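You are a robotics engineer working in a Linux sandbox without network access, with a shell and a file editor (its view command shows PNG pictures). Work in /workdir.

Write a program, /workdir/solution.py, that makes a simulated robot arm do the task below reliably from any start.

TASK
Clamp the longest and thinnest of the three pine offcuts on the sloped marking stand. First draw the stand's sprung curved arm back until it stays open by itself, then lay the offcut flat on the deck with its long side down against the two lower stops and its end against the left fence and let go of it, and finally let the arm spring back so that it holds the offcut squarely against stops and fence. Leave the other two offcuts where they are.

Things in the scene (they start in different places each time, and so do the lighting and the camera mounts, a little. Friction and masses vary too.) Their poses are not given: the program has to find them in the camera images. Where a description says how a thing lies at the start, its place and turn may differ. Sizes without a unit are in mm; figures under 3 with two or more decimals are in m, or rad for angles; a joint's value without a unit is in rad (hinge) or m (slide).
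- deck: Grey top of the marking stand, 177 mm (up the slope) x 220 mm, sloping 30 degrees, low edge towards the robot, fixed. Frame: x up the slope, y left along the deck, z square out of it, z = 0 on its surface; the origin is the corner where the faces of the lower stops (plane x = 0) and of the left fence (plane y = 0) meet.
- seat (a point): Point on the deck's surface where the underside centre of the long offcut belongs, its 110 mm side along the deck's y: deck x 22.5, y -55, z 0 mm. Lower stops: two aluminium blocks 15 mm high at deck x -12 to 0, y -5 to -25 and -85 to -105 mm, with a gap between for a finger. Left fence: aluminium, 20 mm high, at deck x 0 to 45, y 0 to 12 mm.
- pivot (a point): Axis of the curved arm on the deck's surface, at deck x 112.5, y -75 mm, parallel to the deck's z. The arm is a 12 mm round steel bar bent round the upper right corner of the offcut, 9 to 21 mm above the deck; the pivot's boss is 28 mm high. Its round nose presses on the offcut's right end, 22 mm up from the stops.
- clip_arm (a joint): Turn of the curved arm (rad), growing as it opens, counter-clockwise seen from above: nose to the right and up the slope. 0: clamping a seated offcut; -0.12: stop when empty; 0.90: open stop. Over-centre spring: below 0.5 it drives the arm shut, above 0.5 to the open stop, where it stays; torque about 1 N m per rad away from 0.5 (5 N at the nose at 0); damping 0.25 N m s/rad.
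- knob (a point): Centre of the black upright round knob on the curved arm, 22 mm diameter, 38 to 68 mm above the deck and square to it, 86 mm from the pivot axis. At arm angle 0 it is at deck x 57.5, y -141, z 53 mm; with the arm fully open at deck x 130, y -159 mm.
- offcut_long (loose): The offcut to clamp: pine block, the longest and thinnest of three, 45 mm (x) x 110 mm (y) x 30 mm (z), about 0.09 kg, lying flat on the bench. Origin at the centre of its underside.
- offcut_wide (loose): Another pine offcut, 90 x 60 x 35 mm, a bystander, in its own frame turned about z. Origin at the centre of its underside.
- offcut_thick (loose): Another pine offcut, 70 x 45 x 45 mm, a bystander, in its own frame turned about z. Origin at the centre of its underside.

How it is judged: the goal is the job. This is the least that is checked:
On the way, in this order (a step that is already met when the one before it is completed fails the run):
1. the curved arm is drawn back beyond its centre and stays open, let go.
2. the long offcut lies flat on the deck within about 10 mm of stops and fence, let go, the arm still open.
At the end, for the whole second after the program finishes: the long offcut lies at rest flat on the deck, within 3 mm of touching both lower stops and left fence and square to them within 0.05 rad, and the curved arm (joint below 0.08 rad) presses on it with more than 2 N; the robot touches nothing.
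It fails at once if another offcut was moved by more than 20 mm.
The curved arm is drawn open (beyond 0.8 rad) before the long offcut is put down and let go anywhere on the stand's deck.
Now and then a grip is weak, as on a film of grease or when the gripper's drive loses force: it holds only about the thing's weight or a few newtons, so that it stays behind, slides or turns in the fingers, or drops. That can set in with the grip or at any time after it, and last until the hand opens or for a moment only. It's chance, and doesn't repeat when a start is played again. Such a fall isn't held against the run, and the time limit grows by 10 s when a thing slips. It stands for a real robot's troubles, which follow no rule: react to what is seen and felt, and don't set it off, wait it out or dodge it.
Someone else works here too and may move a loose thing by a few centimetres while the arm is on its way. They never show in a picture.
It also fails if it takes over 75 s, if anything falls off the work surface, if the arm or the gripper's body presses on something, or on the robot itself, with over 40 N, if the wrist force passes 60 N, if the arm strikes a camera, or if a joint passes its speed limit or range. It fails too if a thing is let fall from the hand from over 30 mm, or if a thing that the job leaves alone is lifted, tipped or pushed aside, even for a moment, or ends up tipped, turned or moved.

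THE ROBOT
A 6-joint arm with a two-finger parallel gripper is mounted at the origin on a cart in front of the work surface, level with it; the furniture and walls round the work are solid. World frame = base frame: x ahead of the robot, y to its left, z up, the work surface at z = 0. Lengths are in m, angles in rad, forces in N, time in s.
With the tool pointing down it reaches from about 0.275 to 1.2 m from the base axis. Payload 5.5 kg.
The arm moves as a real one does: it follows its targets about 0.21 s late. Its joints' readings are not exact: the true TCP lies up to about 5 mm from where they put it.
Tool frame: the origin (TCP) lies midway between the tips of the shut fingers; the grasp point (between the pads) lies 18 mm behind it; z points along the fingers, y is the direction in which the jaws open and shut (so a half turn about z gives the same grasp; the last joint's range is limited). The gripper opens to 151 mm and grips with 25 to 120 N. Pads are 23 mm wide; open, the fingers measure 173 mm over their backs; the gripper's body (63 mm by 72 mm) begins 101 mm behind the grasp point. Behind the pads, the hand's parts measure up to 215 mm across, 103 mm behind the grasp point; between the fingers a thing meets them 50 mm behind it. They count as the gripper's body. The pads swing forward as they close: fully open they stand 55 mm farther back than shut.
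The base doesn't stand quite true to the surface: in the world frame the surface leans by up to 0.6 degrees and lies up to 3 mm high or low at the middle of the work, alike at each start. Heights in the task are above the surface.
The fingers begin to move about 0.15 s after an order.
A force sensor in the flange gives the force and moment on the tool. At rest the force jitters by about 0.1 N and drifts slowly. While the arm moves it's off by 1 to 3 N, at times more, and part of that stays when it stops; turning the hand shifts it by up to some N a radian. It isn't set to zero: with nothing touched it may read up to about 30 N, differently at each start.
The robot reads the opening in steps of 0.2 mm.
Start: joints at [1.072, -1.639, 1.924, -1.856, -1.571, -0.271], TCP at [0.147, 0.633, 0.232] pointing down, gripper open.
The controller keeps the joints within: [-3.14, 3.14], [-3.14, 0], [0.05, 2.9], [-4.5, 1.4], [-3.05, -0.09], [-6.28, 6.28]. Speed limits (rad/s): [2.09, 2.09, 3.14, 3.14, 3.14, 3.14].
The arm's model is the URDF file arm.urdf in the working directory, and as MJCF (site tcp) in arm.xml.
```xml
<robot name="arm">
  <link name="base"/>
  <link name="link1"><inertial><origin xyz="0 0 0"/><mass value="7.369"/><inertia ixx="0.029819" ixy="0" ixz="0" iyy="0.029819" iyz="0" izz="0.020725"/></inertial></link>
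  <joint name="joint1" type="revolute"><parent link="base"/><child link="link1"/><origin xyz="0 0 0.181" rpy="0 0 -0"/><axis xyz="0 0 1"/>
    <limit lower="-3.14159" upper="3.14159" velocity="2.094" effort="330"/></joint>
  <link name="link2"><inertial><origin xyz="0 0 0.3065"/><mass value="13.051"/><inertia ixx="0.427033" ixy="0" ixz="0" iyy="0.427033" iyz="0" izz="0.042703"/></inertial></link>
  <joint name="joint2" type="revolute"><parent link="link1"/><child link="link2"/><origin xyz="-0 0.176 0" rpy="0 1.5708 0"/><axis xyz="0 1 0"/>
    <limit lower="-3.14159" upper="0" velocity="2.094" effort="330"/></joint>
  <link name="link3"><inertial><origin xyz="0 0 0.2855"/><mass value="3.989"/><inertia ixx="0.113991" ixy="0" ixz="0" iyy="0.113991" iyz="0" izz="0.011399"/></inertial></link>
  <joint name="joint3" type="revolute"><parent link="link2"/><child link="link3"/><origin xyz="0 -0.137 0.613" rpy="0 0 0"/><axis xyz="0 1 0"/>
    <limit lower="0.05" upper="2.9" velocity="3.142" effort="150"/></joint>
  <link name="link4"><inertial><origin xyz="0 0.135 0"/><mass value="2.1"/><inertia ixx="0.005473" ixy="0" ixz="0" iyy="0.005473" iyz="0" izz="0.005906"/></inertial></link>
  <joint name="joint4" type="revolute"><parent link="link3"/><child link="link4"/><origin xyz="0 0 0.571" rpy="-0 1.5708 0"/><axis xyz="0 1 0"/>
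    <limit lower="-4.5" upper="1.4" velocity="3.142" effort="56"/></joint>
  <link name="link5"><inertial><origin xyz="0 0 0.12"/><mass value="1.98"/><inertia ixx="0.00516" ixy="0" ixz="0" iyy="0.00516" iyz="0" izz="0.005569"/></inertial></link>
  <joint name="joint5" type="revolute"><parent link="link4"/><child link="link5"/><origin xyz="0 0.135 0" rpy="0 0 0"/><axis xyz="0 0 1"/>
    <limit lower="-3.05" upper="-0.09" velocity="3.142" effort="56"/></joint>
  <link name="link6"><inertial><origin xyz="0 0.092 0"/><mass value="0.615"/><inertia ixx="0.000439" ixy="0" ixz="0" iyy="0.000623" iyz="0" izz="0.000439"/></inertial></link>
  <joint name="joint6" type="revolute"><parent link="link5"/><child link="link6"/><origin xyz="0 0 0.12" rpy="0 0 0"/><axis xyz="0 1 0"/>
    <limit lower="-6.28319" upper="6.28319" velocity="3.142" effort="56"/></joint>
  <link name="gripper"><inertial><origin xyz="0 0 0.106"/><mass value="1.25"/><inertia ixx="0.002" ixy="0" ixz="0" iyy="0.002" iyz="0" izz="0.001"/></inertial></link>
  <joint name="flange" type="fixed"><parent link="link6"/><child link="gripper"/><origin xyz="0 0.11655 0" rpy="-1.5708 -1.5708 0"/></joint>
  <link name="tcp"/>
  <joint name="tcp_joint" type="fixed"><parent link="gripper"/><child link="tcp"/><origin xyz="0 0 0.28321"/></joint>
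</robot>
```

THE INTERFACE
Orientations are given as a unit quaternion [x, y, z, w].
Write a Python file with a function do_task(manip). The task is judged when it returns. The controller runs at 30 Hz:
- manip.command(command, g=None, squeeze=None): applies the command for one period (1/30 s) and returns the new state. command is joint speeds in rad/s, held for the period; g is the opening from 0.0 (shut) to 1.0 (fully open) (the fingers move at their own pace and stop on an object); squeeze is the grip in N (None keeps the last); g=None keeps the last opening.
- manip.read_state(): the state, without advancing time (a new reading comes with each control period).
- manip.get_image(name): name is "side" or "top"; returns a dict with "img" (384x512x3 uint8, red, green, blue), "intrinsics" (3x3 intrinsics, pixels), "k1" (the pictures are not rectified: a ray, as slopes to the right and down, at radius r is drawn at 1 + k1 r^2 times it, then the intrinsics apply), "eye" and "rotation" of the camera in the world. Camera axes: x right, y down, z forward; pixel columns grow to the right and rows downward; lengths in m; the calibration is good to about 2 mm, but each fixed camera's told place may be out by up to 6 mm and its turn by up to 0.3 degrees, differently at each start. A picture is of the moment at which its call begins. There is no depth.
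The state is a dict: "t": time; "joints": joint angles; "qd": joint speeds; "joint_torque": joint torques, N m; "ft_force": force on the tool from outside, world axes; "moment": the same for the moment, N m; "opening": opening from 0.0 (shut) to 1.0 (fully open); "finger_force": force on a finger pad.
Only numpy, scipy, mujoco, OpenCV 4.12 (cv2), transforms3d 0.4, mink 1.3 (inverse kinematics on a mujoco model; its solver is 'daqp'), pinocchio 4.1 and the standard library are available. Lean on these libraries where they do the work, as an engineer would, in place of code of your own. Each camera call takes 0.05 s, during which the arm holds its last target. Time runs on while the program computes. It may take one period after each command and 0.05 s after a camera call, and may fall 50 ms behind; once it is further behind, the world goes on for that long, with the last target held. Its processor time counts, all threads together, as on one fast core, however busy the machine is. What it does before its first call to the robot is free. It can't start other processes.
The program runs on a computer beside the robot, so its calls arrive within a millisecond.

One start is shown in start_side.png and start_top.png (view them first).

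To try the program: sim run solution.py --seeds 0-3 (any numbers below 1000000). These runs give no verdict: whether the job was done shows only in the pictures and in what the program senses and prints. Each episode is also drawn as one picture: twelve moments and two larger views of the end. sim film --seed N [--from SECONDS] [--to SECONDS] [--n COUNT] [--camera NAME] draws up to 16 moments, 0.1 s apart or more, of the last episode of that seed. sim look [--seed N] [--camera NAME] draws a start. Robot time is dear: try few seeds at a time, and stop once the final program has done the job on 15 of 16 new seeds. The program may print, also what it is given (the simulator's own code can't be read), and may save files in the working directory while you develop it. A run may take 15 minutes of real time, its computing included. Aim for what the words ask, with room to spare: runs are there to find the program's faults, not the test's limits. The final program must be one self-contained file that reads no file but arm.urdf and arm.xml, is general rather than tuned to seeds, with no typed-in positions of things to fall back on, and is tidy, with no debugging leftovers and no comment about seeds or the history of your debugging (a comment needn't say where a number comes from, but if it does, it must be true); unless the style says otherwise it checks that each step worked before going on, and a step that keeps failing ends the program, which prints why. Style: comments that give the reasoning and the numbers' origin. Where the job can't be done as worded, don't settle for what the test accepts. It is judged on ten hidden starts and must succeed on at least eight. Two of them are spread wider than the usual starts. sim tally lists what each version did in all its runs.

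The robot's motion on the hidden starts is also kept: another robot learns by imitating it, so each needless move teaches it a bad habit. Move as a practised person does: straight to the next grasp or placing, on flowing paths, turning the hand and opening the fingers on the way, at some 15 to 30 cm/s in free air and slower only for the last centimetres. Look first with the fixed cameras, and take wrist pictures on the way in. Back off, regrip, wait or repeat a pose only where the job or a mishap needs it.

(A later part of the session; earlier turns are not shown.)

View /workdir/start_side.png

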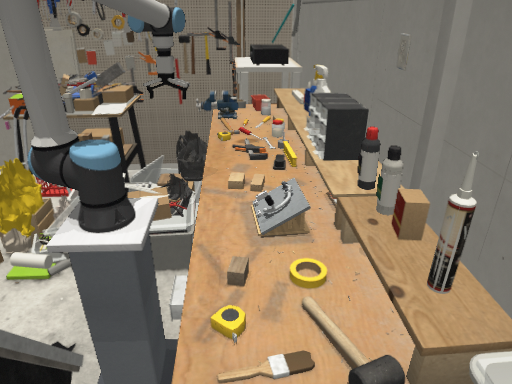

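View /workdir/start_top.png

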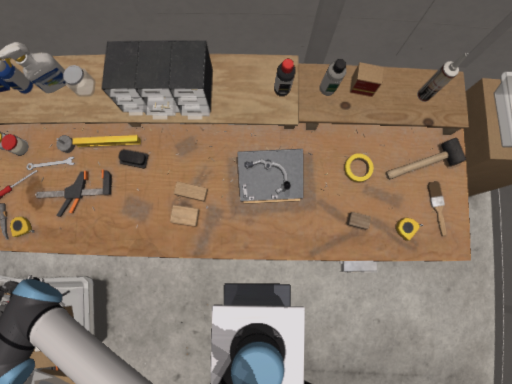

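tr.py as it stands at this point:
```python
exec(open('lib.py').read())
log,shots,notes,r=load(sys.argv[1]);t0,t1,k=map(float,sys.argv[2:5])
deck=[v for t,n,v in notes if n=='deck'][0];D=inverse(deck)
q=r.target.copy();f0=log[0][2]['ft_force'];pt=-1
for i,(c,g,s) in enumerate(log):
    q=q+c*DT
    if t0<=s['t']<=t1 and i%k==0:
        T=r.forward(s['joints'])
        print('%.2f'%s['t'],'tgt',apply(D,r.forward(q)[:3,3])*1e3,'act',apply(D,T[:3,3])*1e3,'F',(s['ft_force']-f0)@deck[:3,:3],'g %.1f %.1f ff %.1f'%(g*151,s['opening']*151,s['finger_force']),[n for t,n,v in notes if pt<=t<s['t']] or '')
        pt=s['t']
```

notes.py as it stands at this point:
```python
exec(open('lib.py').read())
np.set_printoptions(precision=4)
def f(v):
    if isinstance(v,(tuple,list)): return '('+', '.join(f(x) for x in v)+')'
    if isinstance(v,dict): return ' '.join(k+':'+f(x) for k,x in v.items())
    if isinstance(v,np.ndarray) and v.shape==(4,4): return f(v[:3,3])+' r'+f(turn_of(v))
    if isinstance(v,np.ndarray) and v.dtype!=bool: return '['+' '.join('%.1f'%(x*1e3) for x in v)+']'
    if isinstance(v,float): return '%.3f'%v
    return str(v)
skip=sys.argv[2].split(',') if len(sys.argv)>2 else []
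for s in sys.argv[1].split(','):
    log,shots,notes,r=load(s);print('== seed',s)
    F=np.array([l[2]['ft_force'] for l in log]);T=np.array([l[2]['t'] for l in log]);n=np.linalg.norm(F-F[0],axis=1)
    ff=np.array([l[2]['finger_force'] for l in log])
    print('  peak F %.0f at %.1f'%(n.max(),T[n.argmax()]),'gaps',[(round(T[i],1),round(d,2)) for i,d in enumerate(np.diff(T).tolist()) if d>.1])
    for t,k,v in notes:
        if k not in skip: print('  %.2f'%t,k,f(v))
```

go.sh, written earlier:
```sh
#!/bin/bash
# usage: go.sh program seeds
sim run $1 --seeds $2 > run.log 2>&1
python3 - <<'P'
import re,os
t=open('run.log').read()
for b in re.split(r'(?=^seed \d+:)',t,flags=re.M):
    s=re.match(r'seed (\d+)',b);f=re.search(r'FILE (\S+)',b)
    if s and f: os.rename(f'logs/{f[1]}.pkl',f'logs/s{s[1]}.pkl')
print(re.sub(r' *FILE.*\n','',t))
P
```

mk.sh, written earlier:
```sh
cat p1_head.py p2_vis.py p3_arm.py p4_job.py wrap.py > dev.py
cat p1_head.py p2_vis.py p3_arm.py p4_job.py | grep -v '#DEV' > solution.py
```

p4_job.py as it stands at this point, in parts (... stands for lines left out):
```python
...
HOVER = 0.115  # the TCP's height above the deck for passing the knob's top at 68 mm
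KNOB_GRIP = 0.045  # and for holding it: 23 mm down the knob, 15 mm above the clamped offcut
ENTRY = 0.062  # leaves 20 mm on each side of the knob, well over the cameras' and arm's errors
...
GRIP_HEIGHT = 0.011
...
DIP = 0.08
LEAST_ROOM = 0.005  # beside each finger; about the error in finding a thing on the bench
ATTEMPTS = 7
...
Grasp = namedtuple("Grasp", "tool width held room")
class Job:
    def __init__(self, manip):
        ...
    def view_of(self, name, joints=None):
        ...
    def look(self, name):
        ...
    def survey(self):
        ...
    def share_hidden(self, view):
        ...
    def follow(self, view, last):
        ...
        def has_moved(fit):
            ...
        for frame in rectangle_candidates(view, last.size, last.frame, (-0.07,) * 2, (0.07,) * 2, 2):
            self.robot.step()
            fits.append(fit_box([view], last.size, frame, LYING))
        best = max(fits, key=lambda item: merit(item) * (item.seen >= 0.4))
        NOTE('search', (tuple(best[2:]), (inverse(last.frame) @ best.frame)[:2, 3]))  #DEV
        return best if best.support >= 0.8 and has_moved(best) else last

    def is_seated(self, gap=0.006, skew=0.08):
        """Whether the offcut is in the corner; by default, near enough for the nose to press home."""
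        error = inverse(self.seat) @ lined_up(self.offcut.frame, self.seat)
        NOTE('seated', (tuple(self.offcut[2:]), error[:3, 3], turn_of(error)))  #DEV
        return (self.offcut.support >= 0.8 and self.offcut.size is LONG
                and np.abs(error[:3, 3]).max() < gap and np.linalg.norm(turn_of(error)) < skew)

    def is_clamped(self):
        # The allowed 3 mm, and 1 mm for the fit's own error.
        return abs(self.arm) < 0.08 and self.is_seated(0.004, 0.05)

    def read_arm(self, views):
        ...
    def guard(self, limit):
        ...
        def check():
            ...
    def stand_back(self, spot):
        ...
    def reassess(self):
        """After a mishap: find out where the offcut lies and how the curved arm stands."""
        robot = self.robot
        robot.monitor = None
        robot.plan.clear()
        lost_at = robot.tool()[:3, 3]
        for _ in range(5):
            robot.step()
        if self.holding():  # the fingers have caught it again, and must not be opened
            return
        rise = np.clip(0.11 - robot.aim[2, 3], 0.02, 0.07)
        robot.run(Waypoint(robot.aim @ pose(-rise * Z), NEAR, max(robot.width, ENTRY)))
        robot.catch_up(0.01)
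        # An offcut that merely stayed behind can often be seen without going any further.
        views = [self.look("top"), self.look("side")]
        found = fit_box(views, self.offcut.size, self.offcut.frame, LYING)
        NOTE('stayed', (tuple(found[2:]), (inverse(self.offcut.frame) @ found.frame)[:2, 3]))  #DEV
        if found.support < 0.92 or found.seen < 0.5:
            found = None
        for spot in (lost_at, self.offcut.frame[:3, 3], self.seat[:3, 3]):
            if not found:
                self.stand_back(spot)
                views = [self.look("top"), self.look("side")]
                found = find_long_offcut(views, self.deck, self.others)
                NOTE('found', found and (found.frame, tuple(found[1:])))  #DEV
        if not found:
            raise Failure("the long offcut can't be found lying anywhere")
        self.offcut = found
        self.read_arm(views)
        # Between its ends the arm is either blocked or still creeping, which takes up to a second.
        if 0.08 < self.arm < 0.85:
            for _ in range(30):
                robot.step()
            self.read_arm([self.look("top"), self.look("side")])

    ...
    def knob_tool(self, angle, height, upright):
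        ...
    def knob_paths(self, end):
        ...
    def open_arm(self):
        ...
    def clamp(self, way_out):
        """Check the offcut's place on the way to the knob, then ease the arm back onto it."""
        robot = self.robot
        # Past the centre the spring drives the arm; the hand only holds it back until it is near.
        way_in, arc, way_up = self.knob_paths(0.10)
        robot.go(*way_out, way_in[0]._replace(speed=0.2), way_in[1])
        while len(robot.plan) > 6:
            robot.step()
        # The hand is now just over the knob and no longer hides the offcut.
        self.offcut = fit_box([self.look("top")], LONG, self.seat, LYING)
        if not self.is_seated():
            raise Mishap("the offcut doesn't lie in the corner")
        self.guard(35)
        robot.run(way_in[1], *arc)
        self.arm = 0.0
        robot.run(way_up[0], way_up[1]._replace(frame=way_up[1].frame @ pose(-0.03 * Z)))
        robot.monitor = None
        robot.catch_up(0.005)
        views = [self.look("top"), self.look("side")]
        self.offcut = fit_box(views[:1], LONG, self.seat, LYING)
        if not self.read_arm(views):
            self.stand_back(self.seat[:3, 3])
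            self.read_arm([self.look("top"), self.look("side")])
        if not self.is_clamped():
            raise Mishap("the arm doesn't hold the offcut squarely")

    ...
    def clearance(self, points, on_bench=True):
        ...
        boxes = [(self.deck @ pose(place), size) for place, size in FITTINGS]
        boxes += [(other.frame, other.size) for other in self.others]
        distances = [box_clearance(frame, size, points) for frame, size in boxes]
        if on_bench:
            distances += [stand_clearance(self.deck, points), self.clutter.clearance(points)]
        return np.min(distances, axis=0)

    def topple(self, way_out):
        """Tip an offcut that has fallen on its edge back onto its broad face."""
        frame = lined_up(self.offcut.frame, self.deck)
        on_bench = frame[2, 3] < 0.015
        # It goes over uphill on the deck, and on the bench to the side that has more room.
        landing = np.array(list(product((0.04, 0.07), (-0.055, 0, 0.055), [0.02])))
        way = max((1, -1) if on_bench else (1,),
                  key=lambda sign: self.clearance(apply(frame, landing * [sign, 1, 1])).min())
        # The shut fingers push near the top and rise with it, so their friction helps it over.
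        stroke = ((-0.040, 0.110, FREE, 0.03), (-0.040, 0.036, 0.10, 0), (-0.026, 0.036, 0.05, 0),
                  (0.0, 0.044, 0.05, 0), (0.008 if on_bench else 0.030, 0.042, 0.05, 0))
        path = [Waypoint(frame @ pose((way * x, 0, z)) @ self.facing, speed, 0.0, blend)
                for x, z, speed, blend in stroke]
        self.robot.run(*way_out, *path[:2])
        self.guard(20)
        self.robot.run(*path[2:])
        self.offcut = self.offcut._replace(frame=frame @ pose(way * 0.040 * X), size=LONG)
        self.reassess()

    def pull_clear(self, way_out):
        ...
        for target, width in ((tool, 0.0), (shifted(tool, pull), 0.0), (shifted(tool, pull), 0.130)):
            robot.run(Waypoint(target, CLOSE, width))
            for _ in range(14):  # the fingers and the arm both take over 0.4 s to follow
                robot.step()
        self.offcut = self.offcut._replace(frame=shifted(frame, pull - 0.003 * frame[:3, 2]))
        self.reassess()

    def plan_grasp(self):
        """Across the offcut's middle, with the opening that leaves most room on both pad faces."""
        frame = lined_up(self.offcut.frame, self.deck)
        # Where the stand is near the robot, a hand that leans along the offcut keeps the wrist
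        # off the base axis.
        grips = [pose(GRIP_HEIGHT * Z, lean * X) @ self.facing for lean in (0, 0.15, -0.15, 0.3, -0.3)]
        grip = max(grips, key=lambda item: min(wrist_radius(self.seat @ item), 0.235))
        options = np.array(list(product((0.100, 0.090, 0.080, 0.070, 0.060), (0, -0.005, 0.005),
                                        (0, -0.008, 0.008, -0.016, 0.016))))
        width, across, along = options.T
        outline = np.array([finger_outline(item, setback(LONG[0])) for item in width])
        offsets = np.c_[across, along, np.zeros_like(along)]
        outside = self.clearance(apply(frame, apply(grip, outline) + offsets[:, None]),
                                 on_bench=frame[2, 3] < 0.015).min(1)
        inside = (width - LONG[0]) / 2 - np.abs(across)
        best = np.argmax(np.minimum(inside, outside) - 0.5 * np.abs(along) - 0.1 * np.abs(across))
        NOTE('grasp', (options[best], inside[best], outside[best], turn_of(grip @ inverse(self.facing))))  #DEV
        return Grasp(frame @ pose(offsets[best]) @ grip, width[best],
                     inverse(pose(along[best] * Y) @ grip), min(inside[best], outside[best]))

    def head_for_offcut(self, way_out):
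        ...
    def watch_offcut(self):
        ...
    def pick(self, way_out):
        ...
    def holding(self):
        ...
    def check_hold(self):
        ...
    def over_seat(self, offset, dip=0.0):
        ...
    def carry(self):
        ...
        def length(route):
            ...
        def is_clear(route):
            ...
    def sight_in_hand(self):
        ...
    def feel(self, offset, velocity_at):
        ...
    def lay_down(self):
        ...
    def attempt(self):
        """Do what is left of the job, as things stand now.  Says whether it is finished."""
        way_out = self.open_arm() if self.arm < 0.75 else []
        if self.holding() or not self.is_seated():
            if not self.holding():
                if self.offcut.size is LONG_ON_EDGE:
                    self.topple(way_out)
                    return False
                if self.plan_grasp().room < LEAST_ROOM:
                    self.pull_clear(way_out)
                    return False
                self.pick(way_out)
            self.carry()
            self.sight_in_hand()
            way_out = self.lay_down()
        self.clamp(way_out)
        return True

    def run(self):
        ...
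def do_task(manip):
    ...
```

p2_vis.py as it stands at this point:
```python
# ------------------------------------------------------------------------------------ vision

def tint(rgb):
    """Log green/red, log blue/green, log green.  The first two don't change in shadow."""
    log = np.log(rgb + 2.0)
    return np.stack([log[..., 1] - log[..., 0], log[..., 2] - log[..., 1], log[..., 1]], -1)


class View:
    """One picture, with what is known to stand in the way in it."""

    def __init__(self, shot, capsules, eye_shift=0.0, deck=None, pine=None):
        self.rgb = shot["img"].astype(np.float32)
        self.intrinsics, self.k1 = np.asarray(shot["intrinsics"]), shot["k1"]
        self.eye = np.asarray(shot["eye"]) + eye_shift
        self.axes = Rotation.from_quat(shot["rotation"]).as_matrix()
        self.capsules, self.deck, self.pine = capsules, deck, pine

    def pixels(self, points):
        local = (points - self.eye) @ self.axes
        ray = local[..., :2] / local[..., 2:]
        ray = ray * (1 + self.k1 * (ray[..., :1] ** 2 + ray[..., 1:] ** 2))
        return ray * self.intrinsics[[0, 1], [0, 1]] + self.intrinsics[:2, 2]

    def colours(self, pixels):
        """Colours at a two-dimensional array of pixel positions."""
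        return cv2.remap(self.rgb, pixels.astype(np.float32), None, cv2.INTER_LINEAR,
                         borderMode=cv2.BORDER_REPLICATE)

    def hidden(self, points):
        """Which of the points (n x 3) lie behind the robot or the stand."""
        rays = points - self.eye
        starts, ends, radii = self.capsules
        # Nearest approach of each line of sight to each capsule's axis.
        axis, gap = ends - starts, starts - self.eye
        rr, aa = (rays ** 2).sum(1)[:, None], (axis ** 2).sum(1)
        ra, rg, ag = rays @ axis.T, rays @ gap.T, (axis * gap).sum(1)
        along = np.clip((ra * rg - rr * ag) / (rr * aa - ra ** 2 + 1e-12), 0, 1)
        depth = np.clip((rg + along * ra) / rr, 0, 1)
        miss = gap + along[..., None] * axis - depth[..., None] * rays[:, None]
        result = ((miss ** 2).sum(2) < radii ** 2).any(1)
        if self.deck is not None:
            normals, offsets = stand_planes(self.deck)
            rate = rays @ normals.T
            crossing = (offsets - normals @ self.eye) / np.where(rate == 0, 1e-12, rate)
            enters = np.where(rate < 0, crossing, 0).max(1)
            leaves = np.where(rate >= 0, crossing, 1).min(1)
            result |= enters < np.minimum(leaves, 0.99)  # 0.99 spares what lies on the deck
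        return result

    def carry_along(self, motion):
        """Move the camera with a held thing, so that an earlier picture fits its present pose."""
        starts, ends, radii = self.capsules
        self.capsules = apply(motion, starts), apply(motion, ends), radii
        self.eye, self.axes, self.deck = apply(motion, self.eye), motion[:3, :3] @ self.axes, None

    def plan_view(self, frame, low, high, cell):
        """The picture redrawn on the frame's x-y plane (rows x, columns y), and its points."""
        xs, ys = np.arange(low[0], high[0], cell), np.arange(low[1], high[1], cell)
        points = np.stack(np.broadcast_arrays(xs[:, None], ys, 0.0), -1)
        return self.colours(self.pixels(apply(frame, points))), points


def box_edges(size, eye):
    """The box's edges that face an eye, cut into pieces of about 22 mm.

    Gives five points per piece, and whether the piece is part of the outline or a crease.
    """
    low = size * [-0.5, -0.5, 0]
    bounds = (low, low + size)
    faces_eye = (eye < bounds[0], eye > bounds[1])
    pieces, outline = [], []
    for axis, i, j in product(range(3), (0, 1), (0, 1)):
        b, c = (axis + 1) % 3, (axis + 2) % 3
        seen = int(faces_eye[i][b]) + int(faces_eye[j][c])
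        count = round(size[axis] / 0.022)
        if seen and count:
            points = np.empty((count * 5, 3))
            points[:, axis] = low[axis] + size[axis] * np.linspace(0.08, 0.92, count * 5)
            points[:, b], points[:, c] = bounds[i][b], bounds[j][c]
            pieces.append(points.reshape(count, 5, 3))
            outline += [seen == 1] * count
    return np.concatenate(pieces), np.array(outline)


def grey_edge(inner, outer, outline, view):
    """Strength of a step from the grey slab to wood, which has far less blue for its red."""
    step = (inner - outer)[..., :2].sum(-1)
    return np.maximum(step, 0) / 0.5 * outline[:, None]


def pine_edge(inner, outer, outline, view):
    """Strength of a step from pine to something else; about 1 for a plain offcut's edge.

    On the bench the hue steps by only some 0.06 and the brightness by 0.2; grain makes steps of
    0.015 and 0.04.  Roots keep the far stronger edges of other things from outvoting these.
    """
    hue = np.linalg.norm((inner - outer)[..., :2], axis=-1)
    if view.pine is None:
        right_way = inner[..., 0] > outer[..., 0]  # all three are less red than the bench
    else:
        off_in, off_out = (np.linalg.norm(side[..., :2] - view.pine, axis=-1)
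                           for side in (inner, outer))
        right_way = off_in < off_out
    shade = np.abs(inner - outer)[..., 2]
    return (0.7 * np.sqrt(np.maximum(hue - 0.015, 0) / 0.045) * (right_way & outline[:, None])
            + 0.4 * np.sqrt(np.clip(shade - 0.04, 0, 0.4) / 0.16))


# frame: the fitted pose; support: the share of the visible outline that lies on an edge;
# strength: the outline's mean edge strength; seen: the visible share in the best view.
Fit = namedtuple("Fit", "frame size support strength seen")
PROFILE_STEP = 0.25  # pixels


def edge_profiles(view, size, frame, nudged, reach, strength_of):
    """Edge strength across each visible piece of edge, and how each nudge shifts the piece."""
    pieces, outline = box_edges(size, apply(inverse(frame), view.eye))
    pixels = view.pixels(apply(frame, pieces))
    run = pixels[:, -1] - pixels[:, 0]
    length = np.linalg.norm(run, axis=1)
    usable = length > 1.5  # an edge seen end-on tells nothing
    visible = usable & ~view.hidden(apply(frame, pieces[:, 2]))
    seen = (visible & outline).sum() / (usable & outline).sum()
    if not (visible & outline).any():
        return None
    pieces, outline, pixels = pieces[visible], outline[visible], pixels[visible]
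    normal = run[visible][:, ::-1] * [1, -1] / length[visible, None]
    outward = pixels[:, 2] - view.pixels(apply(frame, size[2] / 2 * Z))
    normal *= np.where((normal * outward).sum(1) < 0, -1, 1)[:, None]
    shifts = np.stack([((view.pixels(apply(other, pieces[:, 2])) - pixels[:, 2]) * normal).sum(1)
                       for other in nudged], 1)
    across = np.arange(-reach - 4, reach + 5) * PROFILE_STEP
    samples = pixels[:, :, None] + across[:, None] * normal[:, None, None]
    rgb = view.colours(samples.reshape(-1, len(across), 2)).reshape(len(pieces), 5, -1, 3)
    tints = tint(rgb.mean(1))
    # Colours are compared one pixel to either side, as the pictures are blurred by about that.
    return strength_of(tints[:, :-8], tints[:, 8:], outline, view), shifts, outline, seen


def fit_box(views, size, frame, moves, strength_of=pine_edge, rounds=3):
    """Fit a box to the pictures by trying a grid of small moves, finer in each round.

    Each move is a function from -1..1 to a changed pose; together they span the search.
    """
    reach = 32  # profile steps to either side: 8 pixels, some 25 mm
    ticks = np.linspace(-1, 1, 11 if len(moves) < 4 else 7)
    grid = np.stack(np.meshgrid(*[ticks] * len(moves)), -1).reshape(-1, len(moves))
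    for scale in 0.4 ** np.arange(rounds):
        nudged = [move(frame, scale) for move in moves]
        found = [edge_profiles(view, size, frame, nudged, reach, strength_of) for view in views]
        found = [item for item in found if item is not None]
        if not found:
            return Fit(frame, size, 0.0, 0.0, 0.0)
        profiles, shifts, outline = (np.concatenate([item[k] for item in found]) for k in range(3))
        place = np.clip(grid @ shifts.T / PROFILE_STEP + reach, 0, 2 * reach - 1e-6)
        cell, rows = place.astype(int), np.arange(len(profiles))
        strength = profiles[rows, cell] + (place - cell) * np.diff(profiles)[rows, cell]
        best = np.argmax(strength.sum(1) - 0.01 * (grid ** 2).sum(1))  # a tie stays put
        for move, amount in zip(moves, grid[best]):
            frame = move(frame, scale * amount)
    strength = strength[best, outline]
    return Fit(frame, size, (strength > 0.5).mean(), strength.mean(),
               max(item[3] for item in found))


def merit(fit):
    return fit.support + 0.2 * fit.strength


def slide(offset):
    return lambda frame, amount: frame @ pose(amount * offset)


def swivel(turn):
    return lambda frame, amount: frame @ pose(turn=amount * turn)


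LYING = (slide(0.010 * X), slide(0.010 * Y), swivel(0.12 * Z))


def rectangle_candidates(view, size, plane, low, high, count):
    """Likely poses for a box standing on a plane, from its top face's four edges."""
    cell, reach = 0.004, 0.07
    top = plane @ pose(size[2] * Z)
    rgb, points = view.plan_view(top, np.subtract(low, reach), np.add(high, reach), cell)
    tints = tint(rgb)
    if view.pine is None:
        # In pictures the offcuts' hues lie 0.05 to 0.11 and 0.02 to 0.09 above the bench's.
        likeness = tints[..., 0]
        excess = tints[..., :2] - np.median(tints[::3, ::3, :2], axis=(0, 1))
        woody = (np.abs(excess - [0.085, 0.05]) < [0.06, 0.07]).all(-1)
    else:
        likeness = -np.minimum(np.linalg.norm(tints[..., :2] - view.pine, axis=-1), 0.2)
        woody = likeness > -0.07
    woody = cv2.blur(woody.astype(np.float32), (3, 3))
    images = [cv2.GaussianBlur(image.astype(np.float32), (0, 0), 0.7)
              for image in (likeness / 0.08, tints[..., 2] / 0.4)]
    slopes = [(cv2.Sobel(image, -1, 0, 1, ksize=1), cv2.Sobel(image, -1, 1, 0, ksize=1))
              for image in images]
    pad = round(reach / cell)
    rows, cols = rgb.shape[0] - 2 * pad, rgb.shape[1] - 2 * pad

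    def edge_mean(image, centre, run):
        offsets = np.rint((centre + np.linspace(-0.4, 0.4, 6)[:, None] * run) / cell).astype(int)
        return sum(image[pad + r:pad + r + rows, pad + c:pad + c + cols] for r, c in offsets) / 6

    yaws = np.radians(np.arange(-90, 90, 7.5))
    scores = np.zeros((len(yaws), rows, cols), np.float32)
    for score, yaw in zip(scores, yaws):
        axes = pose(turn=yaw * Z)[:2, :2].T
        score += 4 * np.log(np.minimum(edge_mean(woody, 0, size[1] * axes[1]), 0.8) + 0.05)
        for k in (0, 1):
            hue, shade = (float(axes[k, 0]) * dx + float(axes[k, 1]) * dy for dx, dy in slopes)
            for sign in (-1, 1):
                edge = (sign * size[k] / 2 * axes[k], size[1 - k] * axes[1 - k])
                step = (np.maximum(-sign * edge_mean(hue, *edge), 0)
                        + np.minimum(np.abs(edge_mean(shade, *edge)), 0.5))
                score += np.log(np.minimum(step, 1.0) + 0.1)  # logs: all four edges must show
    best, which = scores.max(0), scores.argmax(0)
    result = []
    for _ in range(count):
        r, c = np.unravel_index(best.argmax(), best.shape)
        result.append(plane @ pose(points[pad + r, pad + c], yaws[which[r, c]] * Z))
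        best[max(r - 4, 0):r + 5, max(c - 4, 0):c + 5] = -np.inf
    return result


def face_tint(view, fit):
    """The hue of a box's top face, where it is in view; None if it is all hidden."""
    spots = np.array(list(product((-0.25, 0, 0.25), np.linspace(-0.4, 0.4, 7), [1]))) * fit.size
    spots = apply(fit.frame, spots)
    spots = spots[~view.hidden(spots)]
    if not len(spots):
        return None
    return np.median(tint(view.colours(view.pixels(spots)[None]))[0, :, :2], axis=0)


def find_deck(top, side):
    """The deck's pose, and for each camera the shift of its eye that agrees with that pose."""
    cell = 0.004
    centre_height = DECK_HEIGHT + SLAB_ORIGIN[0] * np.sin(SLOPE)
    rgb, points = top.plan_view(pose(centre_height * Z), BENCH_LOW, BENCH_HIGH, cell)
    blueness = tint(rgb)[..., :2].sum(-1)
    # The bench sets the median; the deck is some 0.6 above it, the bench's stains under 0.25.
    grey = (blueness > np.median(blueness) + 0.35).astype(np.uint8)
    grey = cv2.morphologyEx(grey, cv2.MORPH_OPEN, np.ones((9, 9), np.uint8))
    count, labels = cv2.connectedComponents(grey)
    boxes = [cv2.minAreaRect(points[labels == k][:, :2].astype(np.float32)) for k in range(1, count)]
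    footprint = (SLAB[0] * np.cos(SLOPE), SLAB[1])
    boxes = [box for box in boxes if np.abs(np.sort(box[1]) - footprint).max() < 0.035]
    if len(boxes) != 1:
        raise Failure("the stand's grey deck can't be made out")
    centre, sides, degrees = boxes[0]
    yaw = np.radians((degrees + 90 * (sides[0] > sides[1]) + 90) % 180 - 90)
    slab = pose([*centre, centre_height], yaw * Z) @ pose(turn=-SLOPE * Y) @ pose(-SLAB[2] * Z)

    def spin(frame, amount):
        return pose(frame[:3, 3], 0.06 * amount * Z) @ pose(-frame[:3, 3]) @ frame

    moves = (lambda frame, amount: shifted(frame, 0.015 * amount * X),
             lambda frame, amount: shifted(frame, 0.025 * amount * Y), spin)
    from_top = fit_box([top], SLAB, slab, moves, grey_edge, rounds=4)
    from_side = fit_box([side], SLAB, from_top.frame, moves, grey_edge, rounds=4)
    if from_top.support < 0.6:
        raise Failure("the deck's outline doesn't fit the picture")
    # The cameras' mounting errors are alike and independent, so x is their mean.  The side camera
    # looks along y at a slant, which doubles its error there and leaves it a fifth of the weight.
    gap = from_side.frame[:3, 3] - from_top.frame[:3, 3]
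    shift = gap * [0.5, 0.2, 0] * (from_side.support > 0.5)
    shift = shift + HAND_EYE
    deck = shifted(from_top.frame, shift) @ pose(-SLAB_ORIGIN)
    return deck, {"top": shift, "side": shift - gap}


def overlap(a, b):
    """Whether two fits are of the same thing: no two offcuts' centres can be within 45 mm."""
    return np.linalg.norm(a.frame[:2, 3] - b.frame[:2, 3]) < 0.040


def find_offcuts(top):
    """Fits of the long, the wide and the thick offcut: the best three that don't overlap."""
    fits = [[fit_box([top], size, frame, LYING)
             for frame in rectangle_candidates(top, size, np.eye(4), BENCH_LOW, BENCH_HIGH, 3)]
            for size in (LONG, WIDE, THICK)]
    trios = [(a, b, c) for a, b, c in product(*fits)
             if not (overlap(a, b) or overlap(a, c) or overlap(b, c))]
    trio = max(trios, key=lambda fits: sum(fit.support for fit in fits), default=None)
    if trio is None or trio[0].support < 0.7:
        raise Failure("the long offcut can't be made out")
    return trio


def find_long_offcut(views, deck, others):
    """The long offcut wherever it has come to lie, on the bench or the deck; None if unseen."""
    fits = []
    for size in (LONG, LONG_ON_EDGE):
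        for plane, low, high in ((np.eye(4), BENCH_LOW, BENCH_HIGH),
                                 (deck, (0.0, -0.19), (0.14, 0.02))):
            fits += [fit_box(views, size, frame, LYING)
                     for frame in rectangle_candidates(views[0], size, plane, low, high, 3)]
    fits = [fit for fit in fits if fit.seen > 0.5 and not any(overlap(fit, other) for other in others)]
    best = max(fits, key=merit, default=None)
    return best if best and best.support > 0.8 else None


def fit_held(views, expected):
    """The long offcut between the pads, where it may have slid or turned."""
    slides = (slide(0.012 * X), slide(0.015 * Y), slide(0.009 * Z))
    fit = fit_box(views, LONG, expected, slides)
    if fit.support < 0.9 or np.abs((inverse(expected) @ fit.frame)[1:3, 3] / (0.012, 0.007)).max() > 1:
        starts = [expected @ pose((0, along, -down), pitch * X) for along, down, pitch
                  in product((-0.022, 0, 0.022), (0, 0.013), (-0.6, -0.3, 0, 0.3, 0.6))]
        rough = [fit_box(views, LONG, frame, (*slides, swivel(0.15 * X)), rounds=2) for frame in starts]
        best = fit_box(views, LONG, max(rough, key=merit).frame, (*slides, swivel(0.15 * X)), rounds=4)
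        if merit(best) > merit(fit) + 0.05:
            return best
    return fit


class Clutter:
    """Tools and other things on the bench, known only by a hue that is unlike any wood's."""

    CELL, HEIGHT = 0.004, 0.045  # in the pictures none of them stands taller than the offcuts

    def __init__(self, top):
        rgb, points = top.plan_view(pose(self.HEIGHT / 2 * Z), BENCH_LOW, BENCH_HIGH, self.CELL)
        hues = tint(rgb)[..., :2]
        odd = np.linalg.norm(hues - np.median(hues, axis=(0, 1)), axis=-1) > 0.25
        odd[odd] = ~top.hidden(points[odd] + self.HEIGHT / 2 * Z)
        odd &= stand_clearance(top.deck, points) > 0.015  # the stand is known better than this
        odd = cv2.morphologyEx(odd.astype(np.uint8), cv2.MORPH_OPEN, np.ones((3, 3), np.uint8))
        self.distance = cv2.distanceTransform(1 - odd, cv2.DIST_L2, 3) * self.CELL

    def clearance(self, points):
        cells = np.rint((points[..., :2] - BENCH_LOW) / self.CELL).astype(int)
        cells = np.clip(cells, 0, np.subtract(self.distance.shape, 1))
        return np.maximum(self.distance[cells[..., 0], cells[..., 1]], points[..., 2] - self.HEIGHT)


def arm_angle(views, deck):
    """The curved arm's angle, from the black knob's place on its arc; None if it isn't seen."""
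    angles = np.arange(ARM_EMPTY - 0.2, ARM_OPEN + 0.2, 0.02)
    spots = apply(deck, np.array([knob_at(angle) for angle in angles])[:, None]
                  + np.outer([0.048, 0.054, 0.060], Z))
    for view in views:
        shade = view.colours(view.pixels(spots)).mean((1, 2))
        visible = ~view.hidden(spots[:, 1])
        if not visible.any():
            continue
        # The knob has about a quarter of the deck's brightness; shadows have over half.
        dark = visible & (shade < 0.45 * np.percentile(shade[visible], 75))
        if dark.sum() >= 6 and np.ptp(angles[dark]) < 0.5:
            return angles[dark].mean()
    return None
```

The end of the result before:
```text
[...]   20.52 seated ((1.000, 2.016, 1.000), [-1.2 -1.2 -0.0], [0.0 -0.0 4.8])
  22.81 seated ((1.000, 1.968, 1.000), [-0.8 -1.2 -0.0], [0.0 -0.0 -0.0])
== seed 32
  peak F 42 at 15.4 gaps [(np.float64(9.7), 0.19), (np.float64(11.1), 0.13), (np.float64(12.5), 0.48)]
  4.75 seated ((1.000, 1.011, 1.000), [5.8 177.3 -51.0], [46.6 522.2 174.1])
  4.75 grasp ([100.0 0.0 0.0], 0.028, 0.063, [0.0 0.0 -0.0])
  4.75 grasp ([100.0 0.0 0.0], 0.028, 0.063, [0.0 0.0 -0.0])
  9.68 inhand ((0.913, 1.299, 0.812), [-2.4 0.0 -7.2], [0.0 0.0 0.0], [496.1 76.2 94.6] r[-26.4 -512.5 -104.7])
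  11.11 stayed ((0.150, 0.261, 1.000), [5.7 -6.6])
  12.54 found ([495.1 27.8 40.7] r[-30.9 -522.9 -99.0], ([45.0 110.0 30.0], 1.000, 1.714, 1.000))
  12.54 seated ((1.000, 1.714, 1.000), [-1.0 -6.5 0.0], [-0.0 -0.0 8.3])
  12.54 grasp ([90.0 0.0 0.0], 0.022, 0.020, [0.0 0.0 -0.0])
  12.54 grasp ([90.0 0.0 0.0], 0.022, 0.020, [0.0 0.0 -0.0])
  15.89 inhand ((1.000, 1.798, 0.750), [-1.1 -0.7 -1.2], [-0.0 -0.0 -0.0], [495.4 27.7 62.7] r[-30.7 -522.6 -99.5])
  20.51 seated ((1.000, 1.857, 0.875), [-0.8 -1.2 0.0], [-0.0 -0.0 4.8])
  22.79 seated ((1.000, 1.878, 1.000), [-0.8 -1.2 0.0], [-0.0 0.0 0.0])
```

```bash
cd /workdir; python3 tr.py 29 14.0 15.0 3 | cut -c1-100; python3 - <<'E'
def rep(s,a,b):
    assert s.count(a)==1,a
    return s.replace(a,b)
s=open('p4_job.py').read()
a=s.index("    def topple");b=s.index("    def plan_grasp")
s=s[:a]+'''    def on_bench(self):
        place = apply(inverse(self.deck), self.offcut.frame[:3, 3]) - SLAB_ORIGIN
        return (np.abs(place[:2]) > SLAB[:2] / 2).any()

    def shift_by_ends(self, way_out):
        """Take an awkwardly fallen offcut by its ends and leave it flat and in the open."""
        robot, size = self.robot, self.offcut.size
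        frame = lined_up(self.offcut.frame, self.deck)
        centre = frame @ pose(size[2] / 2 * Z)
        # The pads end just short of the centre, so that they clear the surface at any lean.
        grip = pose((0.002 - setback(LONG[1])) * Z, np.pi / 2 * Z) @ self.facing
        if grip[:3, 1] @ centre[:3, :3].T @ robot.aim[:3, 1] < 0:
            grip = grip @ pose(turn=np.pi * Z)
        # On its edge it tips over at 0.59 rad, so the hand's lean changes by well over that.
        leans = [(0, 0)] if size is LONG else [(-0.6, 0.6), (0.6, -0.6), (0, 0.95), (0, -0.95)]
        outline = finger_outline(0.130, setback(LONG[1]))
        flanks = np.array(list(product((-0.035, 0.035), (-0.03, 0.03), [0.015])))
        options = []
        for (first, last), pull in product(leans, (0.0, 0.035, -0.035)):
            start = centre @ pose(turn=first * Y) @ grip
            end = centre @ pose((pull, 0, 0.003), last * Y) @ grip
            lands = frame @ pose((pull + 0.012 * np.sign(last - first)) * X)
            if min(wrist_radius(start @ pose(-0.08 * Z)), wrist_radius(end @ pose(-0.07 * Z))) > 0.20 \\
                    and lands[0, 3] > BENCH_LOW[0] + 0.03:
                fingers = np.r_[apply(start, outline), apply(end, outline)]
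                room = min(3 * self.clearance(fingers, self.on_bench()).min(),
                           self.clearance(apply(lands, flanks), self.on_bench()).min(), 0.02)
                options.append((room - 0.05 * abs(pull), len(options), start, end, lands))
        if not options or max(options)[0] < 0:
            raise Failure("there is no room for the fingers round the long offcut")
        _, _, start, end, lands = max(options)
        robot.run(*way_out, Waypoint(start @ pose(-0.08 * Z), FREE, 0.135, 0.03),
                  Waypoint(start, CLOSE, 0.130))
        robot.catch_up(0.003)
        raised = 0.006 * frame[:3, 2]  # lets its corner swing past the surface
        for path in ([Waypoint(start, CLOSE, 0.0)],
                     [Waypoint(shifted(start, raised), 0.03, 0.0),
                      Waypoint(shifted(end, raised), CLOSE, 0.0), Waypoint(end, 0.03, 0.0)],
                     [Waypoint(end, CLOSE, 0.135)]):
            robot.run(*path)
            for _ in range(14):  # the fingers and the arm both take over 0.4 s to follow
                robot.step()
        self.offcut = self.offcut._replace(frame=lands, size=LONG)
        self.reassess()

'''+s[b:]
s=rep(s,'''                if self.offcut.size is LONG_ON_EDGE:
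                    self.topple(way_out)
                    return False
                if self.plan_grasp().room < LEAST_ROOM:
                    self.pull_clear(way_out)
                    return False
''','''                if self.offcut.size is LONG_ON_EDGE or self.plan_grasp().room < LEAST_ROOM:
                    self.shift_by_ends(way_out)
                    return False
''')
s=rep(s,"on_bench=frame[2, 3] < 0.015).min(1)","self.on_bench()).min(1)")
s=rep(s,'''        options = np.array(list(product((0.100, 0.090, 0.080, 0.070, 0.060), (0, -0.005, 0.005),
''','''        # On the deck the hand keeps uphill, so that closing draws the offcut off the stops
        # instead of jamming it on them.
        options = np.array(list(product((0.100, 0.090, 0.080, 0.070, 0.060),
                                        (0, -0.005, 0.005) if self.on_bench() else (0.007,),
''')
s=rep(s,'''    def is_seated(self, gap=0.006, skew=0.08):
        """Whether the offcut is in the corner; by default, near enough for the nose to press home."""
''','''    def is_seated(self, gap=0.004, skew=0.05):
        """Whether the offcut is in the corner: by default the allowed 3 mm, plus 1 for the fit."""
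''')
s=rep(s,'''        # The allowed 3 mm, and 1 mm for the fit's own error.
        return abs(self.arm) < 0.08 and self.is_seated(0.004, 0.05)''','''        return abs(self.arm) < 0.08 and self.is_seated()''')
s=rep(s,'''        if not self.is_seated():
            raise Mishap("the offcut doesn't''','''        if not self.is_seated(0.006, 0.08):  # this much the nose presses home
            raise Mishap("the offcut doesn't''')
s=rep(s,'''        # An offcut that merely stayed behind can often be seen without going any further.
''','''        # If it merely stayed behind, or fell onto its seat, it can often be seen from here.
''')
s=rep(s,'''        found = fit_box(views, self.offcut.size, self.offcut.frame, LYING)
''','''        found = max(fit_box(views, self.offcut.size, self.offcut.frame, LYING),
                    fit_box(views, LONG, self.seat, LYING), key=merit)
''')
open('p4_job.py','w').write(s)
s=open('p2_vis.py').read()
s=rep(s,'''    best = max(fits, key=merit, default=None)
    return best if best and best.support > 0.8 else None
''','''    fits.sort(key=merit, reverse=True)
    if fits and fits[0].support < 0.9:
        # It may be leaning on something, with an end or a side raised.
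        for fit, (turn, rise) in product(fits[:3], ((0.25 * X, 0.014), (-0.25 * X, 0.014),
                                                    (0.4 * Y, 0.009), (-0.4 * Y, 0.009))):
            fit = fit._replace(frame=fit.frame @ pose(rise * Z, turn))
            for moves in (LYING, (slide(0.01 * Z), swivel(0.15 * X), swivel(0.25 * Y))) * 2:
                fit = fit_box(views, fit.size, fit.frame, moves, rounds=2)
            if fit.support >= 0.9 and fit.seen > 0.5:
                fits.append(fit)
    best = max(fits, key=merit, default=None)
    return best if best and best.support > 0.8 else None
''')
open('p2_vis.py','w').write(s)
E
sh mk.sh; (cat dev.py drop.py; echo "SALT=1;LO=2.0;HI=2.8;DUR=.2;GG=.32") > devd.py; ./go.sh devd.py 29-30;  (cat dev.py drop.py; echo "SALT=2;LO=1.2;HI=2.6;DUR=.067;GG=.305") > devd.py; ./go.sh devd.py 33-36; python3 notes.py 29,30,33,34,35,36 pine,sh,others,long,follow,angle,hidden,route,deck,search | cut -c1-130
```

```text
14.00 tgt [ 21.8 -64.3  21.4] act [ 22.  -64.4  36.6] F [3.2 1.4 1.8] g 90.0 90.0 ff 0.0 ['deck', 's
14.10 tgt [ 21.8 -64.3  15.1] act [ 22.  -64.4  29. ] F [2.9 0.6 1.3] g 90.0 90.0 ff 0.0 
14.20 tgt [ 21.8 -64.3  11.6] act [ 21.9 -64.4  22.1] F [2.5 0.2 1.1] g 88.7 90.0 ff 0.0 
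14.30 tgt [ 21.7 -64.3  11. ] act [ 21.8 -64.4  16.7] F [2.4 1.  1.3] g 61.0 90.0 ff 0.0 
14.40 tgt [ 21.7 -64.3  11. ] act [ 21.7 -64.3  13.6] F [ 3.  -0.1  1.5] g 15.4 82.7 ff 0.0 
14.50 tgt [ 21.7 -64.3  11. ] act [ 21.7 -64.3  12.1] F [ 2.4 -0.   1.9] g 0.0 66.9 ff 0.0 
14.60 tgt [ 21.7 -64.3  11. ] act [ 21.7 -64.3  11.4] F [2.4 0.3 1.6] g 0.0 50.8 ff 0.0 
14.70 tgt [ 21.7 -64.3  11. ] act [ 23.9 -64.4  12. ] F [ 1.   3.6 42.8] g 0.0 44.3 ff 22.6 
14.80 tgt [ 21.9 -64.3  11.3] act [ 23.9 -64.4  11.9] F [-0.9  4.3 49.7] g 0.0 44.3 ff 23.3 ['route'
14.90 tgt [ 24.3 -64.3  15.2] act [ 23.9 -64.4  12.1] F [ 4.5  3.4 23.2] g 0.0 44.3 ff 22.4 
15.00 tgt [ 30.  -64.3  24.9] act [ 24.  -64.4  13.4] F [ 4.1  0.4 -0. ] g 0.0 44.1 ff 26.4 
seed 29: ran (20.94 s, 0.06 s of it while the program computed)
  peaks (forces smoothed over 0.04 s; joint_speed as a share of its limit): {'wrist_N': 52.79, 'joint_speed': 0.42}
  printed:
    drop at 9.8
    At 10.0 s the offcut slipped in the fingers.
    The long offcut is clamped.
seed 30: stopped at 28.40 s: the arm or the gripper's body pressed on something with over 40 N (28.4 s, 0.36 s of it while the program computed)
  peaks (forces smoothed over 0.04 s; joint_speed as a share of its limit): {'wrist_N': 30.43, 'joint_speed': 0.58}
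  printed:
    drop at 11.6
    At 11.8 s the offcut slipped in the fingers.
seed 29 drawn, picture: /workdir/pics/film_65_29.png
seed 30 drawn, picture: /workdir/pics/film_65_30.png
2 run

seed 33: ran (25.59 s, 0.61 s of it while the program computed)
  peaks (forces smoothed over 0.04 s; joint_speed as a share of its limit): {'wrist_N': 14.44, 'joint_speed': 0.41}; upsets: ['offcut_long was moved 18 mm at 7.0 s']
  printed:
    drop at 10.2
    At 10.4 s the offcut slipped in the fingers.
    The long offcut is clamped.
seed 34: ran (1.4 s)
  peaks (forces smoothed over 0.04 s; joint_speed as a share of its limit): {'wrist_N': 0.06, 'joint_speed': 0.0}
  printed:
    Giving up: the deck's outline doesn't fit the picture.
seed 35: ran (20.07 s, 0.21 s of it while the program computed)
  peaks (forces smoothed over 0.04 s; joint_speed as a share of its limit): {'wrist_N': 15.39, 'joint_speed': 0.46}; upsets: ['offcut_long was moved 22 mm at 2.1 s']
  printed:
    drop at 11.5
    At 11.7 s the offcut slipped in the fingers.
    The long offcut is clamped.
seed 36: ran (18.83 s, 0.27 s of it while the program computed)
  peaks (forces smoothed over 0.04 s; joint_speed as a share of its limit): {'wrist_N': 18.41, 'joint_speed': 0.49}
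  printed:
    drop at 10.0
    The long offcut is clamped.
seed 33 drawn, picture: /workdir/pics/film_69_33.png
seed 35 drawn, picture: /workdir/pics/film_69_35.png
seed 36 drawn, picture: /workdir/pics/film_69_36.png
4 run

== seed 29
  peak F 55 at 12.2 gaps [(np.float64(10.6), 0.13)]
  4.66 seated ((1.000, 1.153, 1.000), [-90.5 -289.3 4.6], [78.3 519.6 292.4])
  4.66 grasp ([100.0 0.0 0.0], 0.028, 0.105, [0.0 0.0 -0.0])
  4.66 grasp ([100.0 0.0 0.0], 0.028, 0.105, [0.0 0.0 -0.0])
  9.72 inhand ((0.947, 1.638, 0.625), [-1.6 -3.0 -0.5], [0.0 -0.0 0.0], [528.1 -24.1 87.8] r[-33.5 -436.9 -81.9])
  10.61 stayed ((1.000, 1.650, 1.000), [158.7 243.3])
  10.61 seated ((1.000, 1.650, 1.000), [-0.8 -10.0 -0.0], [-0.0 0.0 0.0])
  10.61 grasp ([90.0 7.0 0.0], 0.015, 0.013, [0.0 0.0 -0.0])
  10.61 grasp ([90.0 7.0 0.0], 0.015, 0.013, [0.0 0.0 -0.0])
  12.64 inhand ((1.000, 1.724, 0.688), [-2.4 -0.0 -1.8], [-0.0 0.0 0.0], [551.3 14.8 63.6] r[-34.9 -522.4 -130.5])
  14.32 touch ([ True  True False], [-0.3 -0.6 3.6])
  15.26 touch ([False False  True], [0.1 -1.2 -1.6])
  17.23 seated ((1.000, 1.812, 0.875), [-0.8 -1.2 -0.0], [-0.0 0.0 0.0])
  19.54 seated ((1.000, 1.789, 1.000), [-0.8 0.0 -0.0], [-0.0 0.0 0.0])
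== seed 30
  peak F 31 at 19.2 gaps [(np.float64(12.6), 0.13), (np.float64(14.0), 0.29), (np.float64(20.4), 0.13), (np.float64(22.7), 0.27)]
  5.10 seated ((1.000, 1.086, 1.000), [-17.0 297.9 -37.8], [-129.8 512.7 -484.4])
  5.10 grasp ([100.0 0.0 0.0], 0.028, 0.080, [0.0 0.0 -0.0])
  5.10 grasp ([100.0 0.0 0.0], 0.028, 0.080, [0.0 0.0 -0.0])
  10.87 inhand ((1.000, 1.335, 0.688), [-2.4 3.0 -3.6], [0.0 0.0 -0.0], [502.7 -69.4 94.6] r[15.4 -516.7 49.0])
  12.58 stayed ((0.750, 1.120, 1.000), [127.6 -273.3])
  13.98 found ([500.9 -114.8 35.8] r[29.2 -522.8 -1.1], ([30.0 110.0 45.0], 0.969, 1.230, 1.000))
  13.98 seated ((0.969, 1.230, 1.000), [-10.8 -2.8 -0.0], [0.0 -0.0 -56.3])
  20.44 stayed ((0.643, 0.595, 0.875), [15.1 5.4])
  22.74 found ([430.0 -116.0 0.0] r[0.0 0.0 43.2], ([30.0 110.0 45.0], 1.000, 1.141, 1.000))
  22.74 seated ((1.000, 1.141, 1.000), [-90.1 -0.1 4.4], [-3.1 523.6 -11.7])
== seed 33
  peak F 29 at 15.5 gaps [(np.float64(11.0), 0.13), (np.float64(12.6), 0.31)]
  5.03 seated ((1.000, 1.175, 1.000), [-162.8 -504.5 46.4], [61.1 521.2 227.9])
  5.03 grasp ([100.0 0.0 0.0], 0.028, 0.078, [0.0 0.0 -0.0])
  5.03 grasp ([100.0 0.0 0.0], 0.028, 0.078, [0.0 0.0 -0.0])
  7.57 moved (True, False, False)
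  7.57 grasp ([100.0 0.0 0.0], 0.028, 0.088, [0.0 0.0 -0.0])
  11.02 stayed ((0.156, 0.278, 1.000), [255.4 451.4])
  12.55 found ([475.5 -230.3 0.0] r[0.0 0.0 82.9], ([45.0 110.0 30.0], 1.000, 1.039, 1.000))
  12.55 seated ((1.000, 1.039, 1.000), [-108.9 -325.3 15.2], [61.1 521.2 227.9])
  12.55 grasp ([100.0 0.0 0.0], 0.028, 0.082, [0.0 0.0 -0.0])
  12.55 grasp ([100.0 0.0 0.0], 0.028, 0.082, [0.0 0.0 -0.0])
  17.62 inhand ((1.000, 1.627, 0.625), [0.0 -1.2 0.0], [0.0 0.0 -0.0], [603.1 27.2 88.4] r[-37.2 -446.2 -113.2])
  19.21 touch ([False  True False], [0.7 -1.9 3.5])
  19.27 touch ([ True False False], [0.6 -1.8 3.6])
  19.88 touch ([False False  True], [0.9 -2.4 1.3])
  21.88 seated ((1.000, 1.908, 0.625), [-0.8 -1.2 0.0], [-0.0 0.0 0.0])
  24.19 seated ((1.000, 1.915, 1.000), [0.0 -0.0 0.0], [-0.0 0.0 0.0])
== seed 34
Traceback (most recent call last):
  File "/workdir/notes.py", line 13, in <module>
    F=np.array([l[2]['ft_force'] for l in log]);T=np.array([l[2]['t'] for l in log]);n=np.linalg.norm(F-F[0],axis=1)
                                                                                                        ~^^^
IndexError: index 0 is out of bounds for axis 0 with size 0
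```

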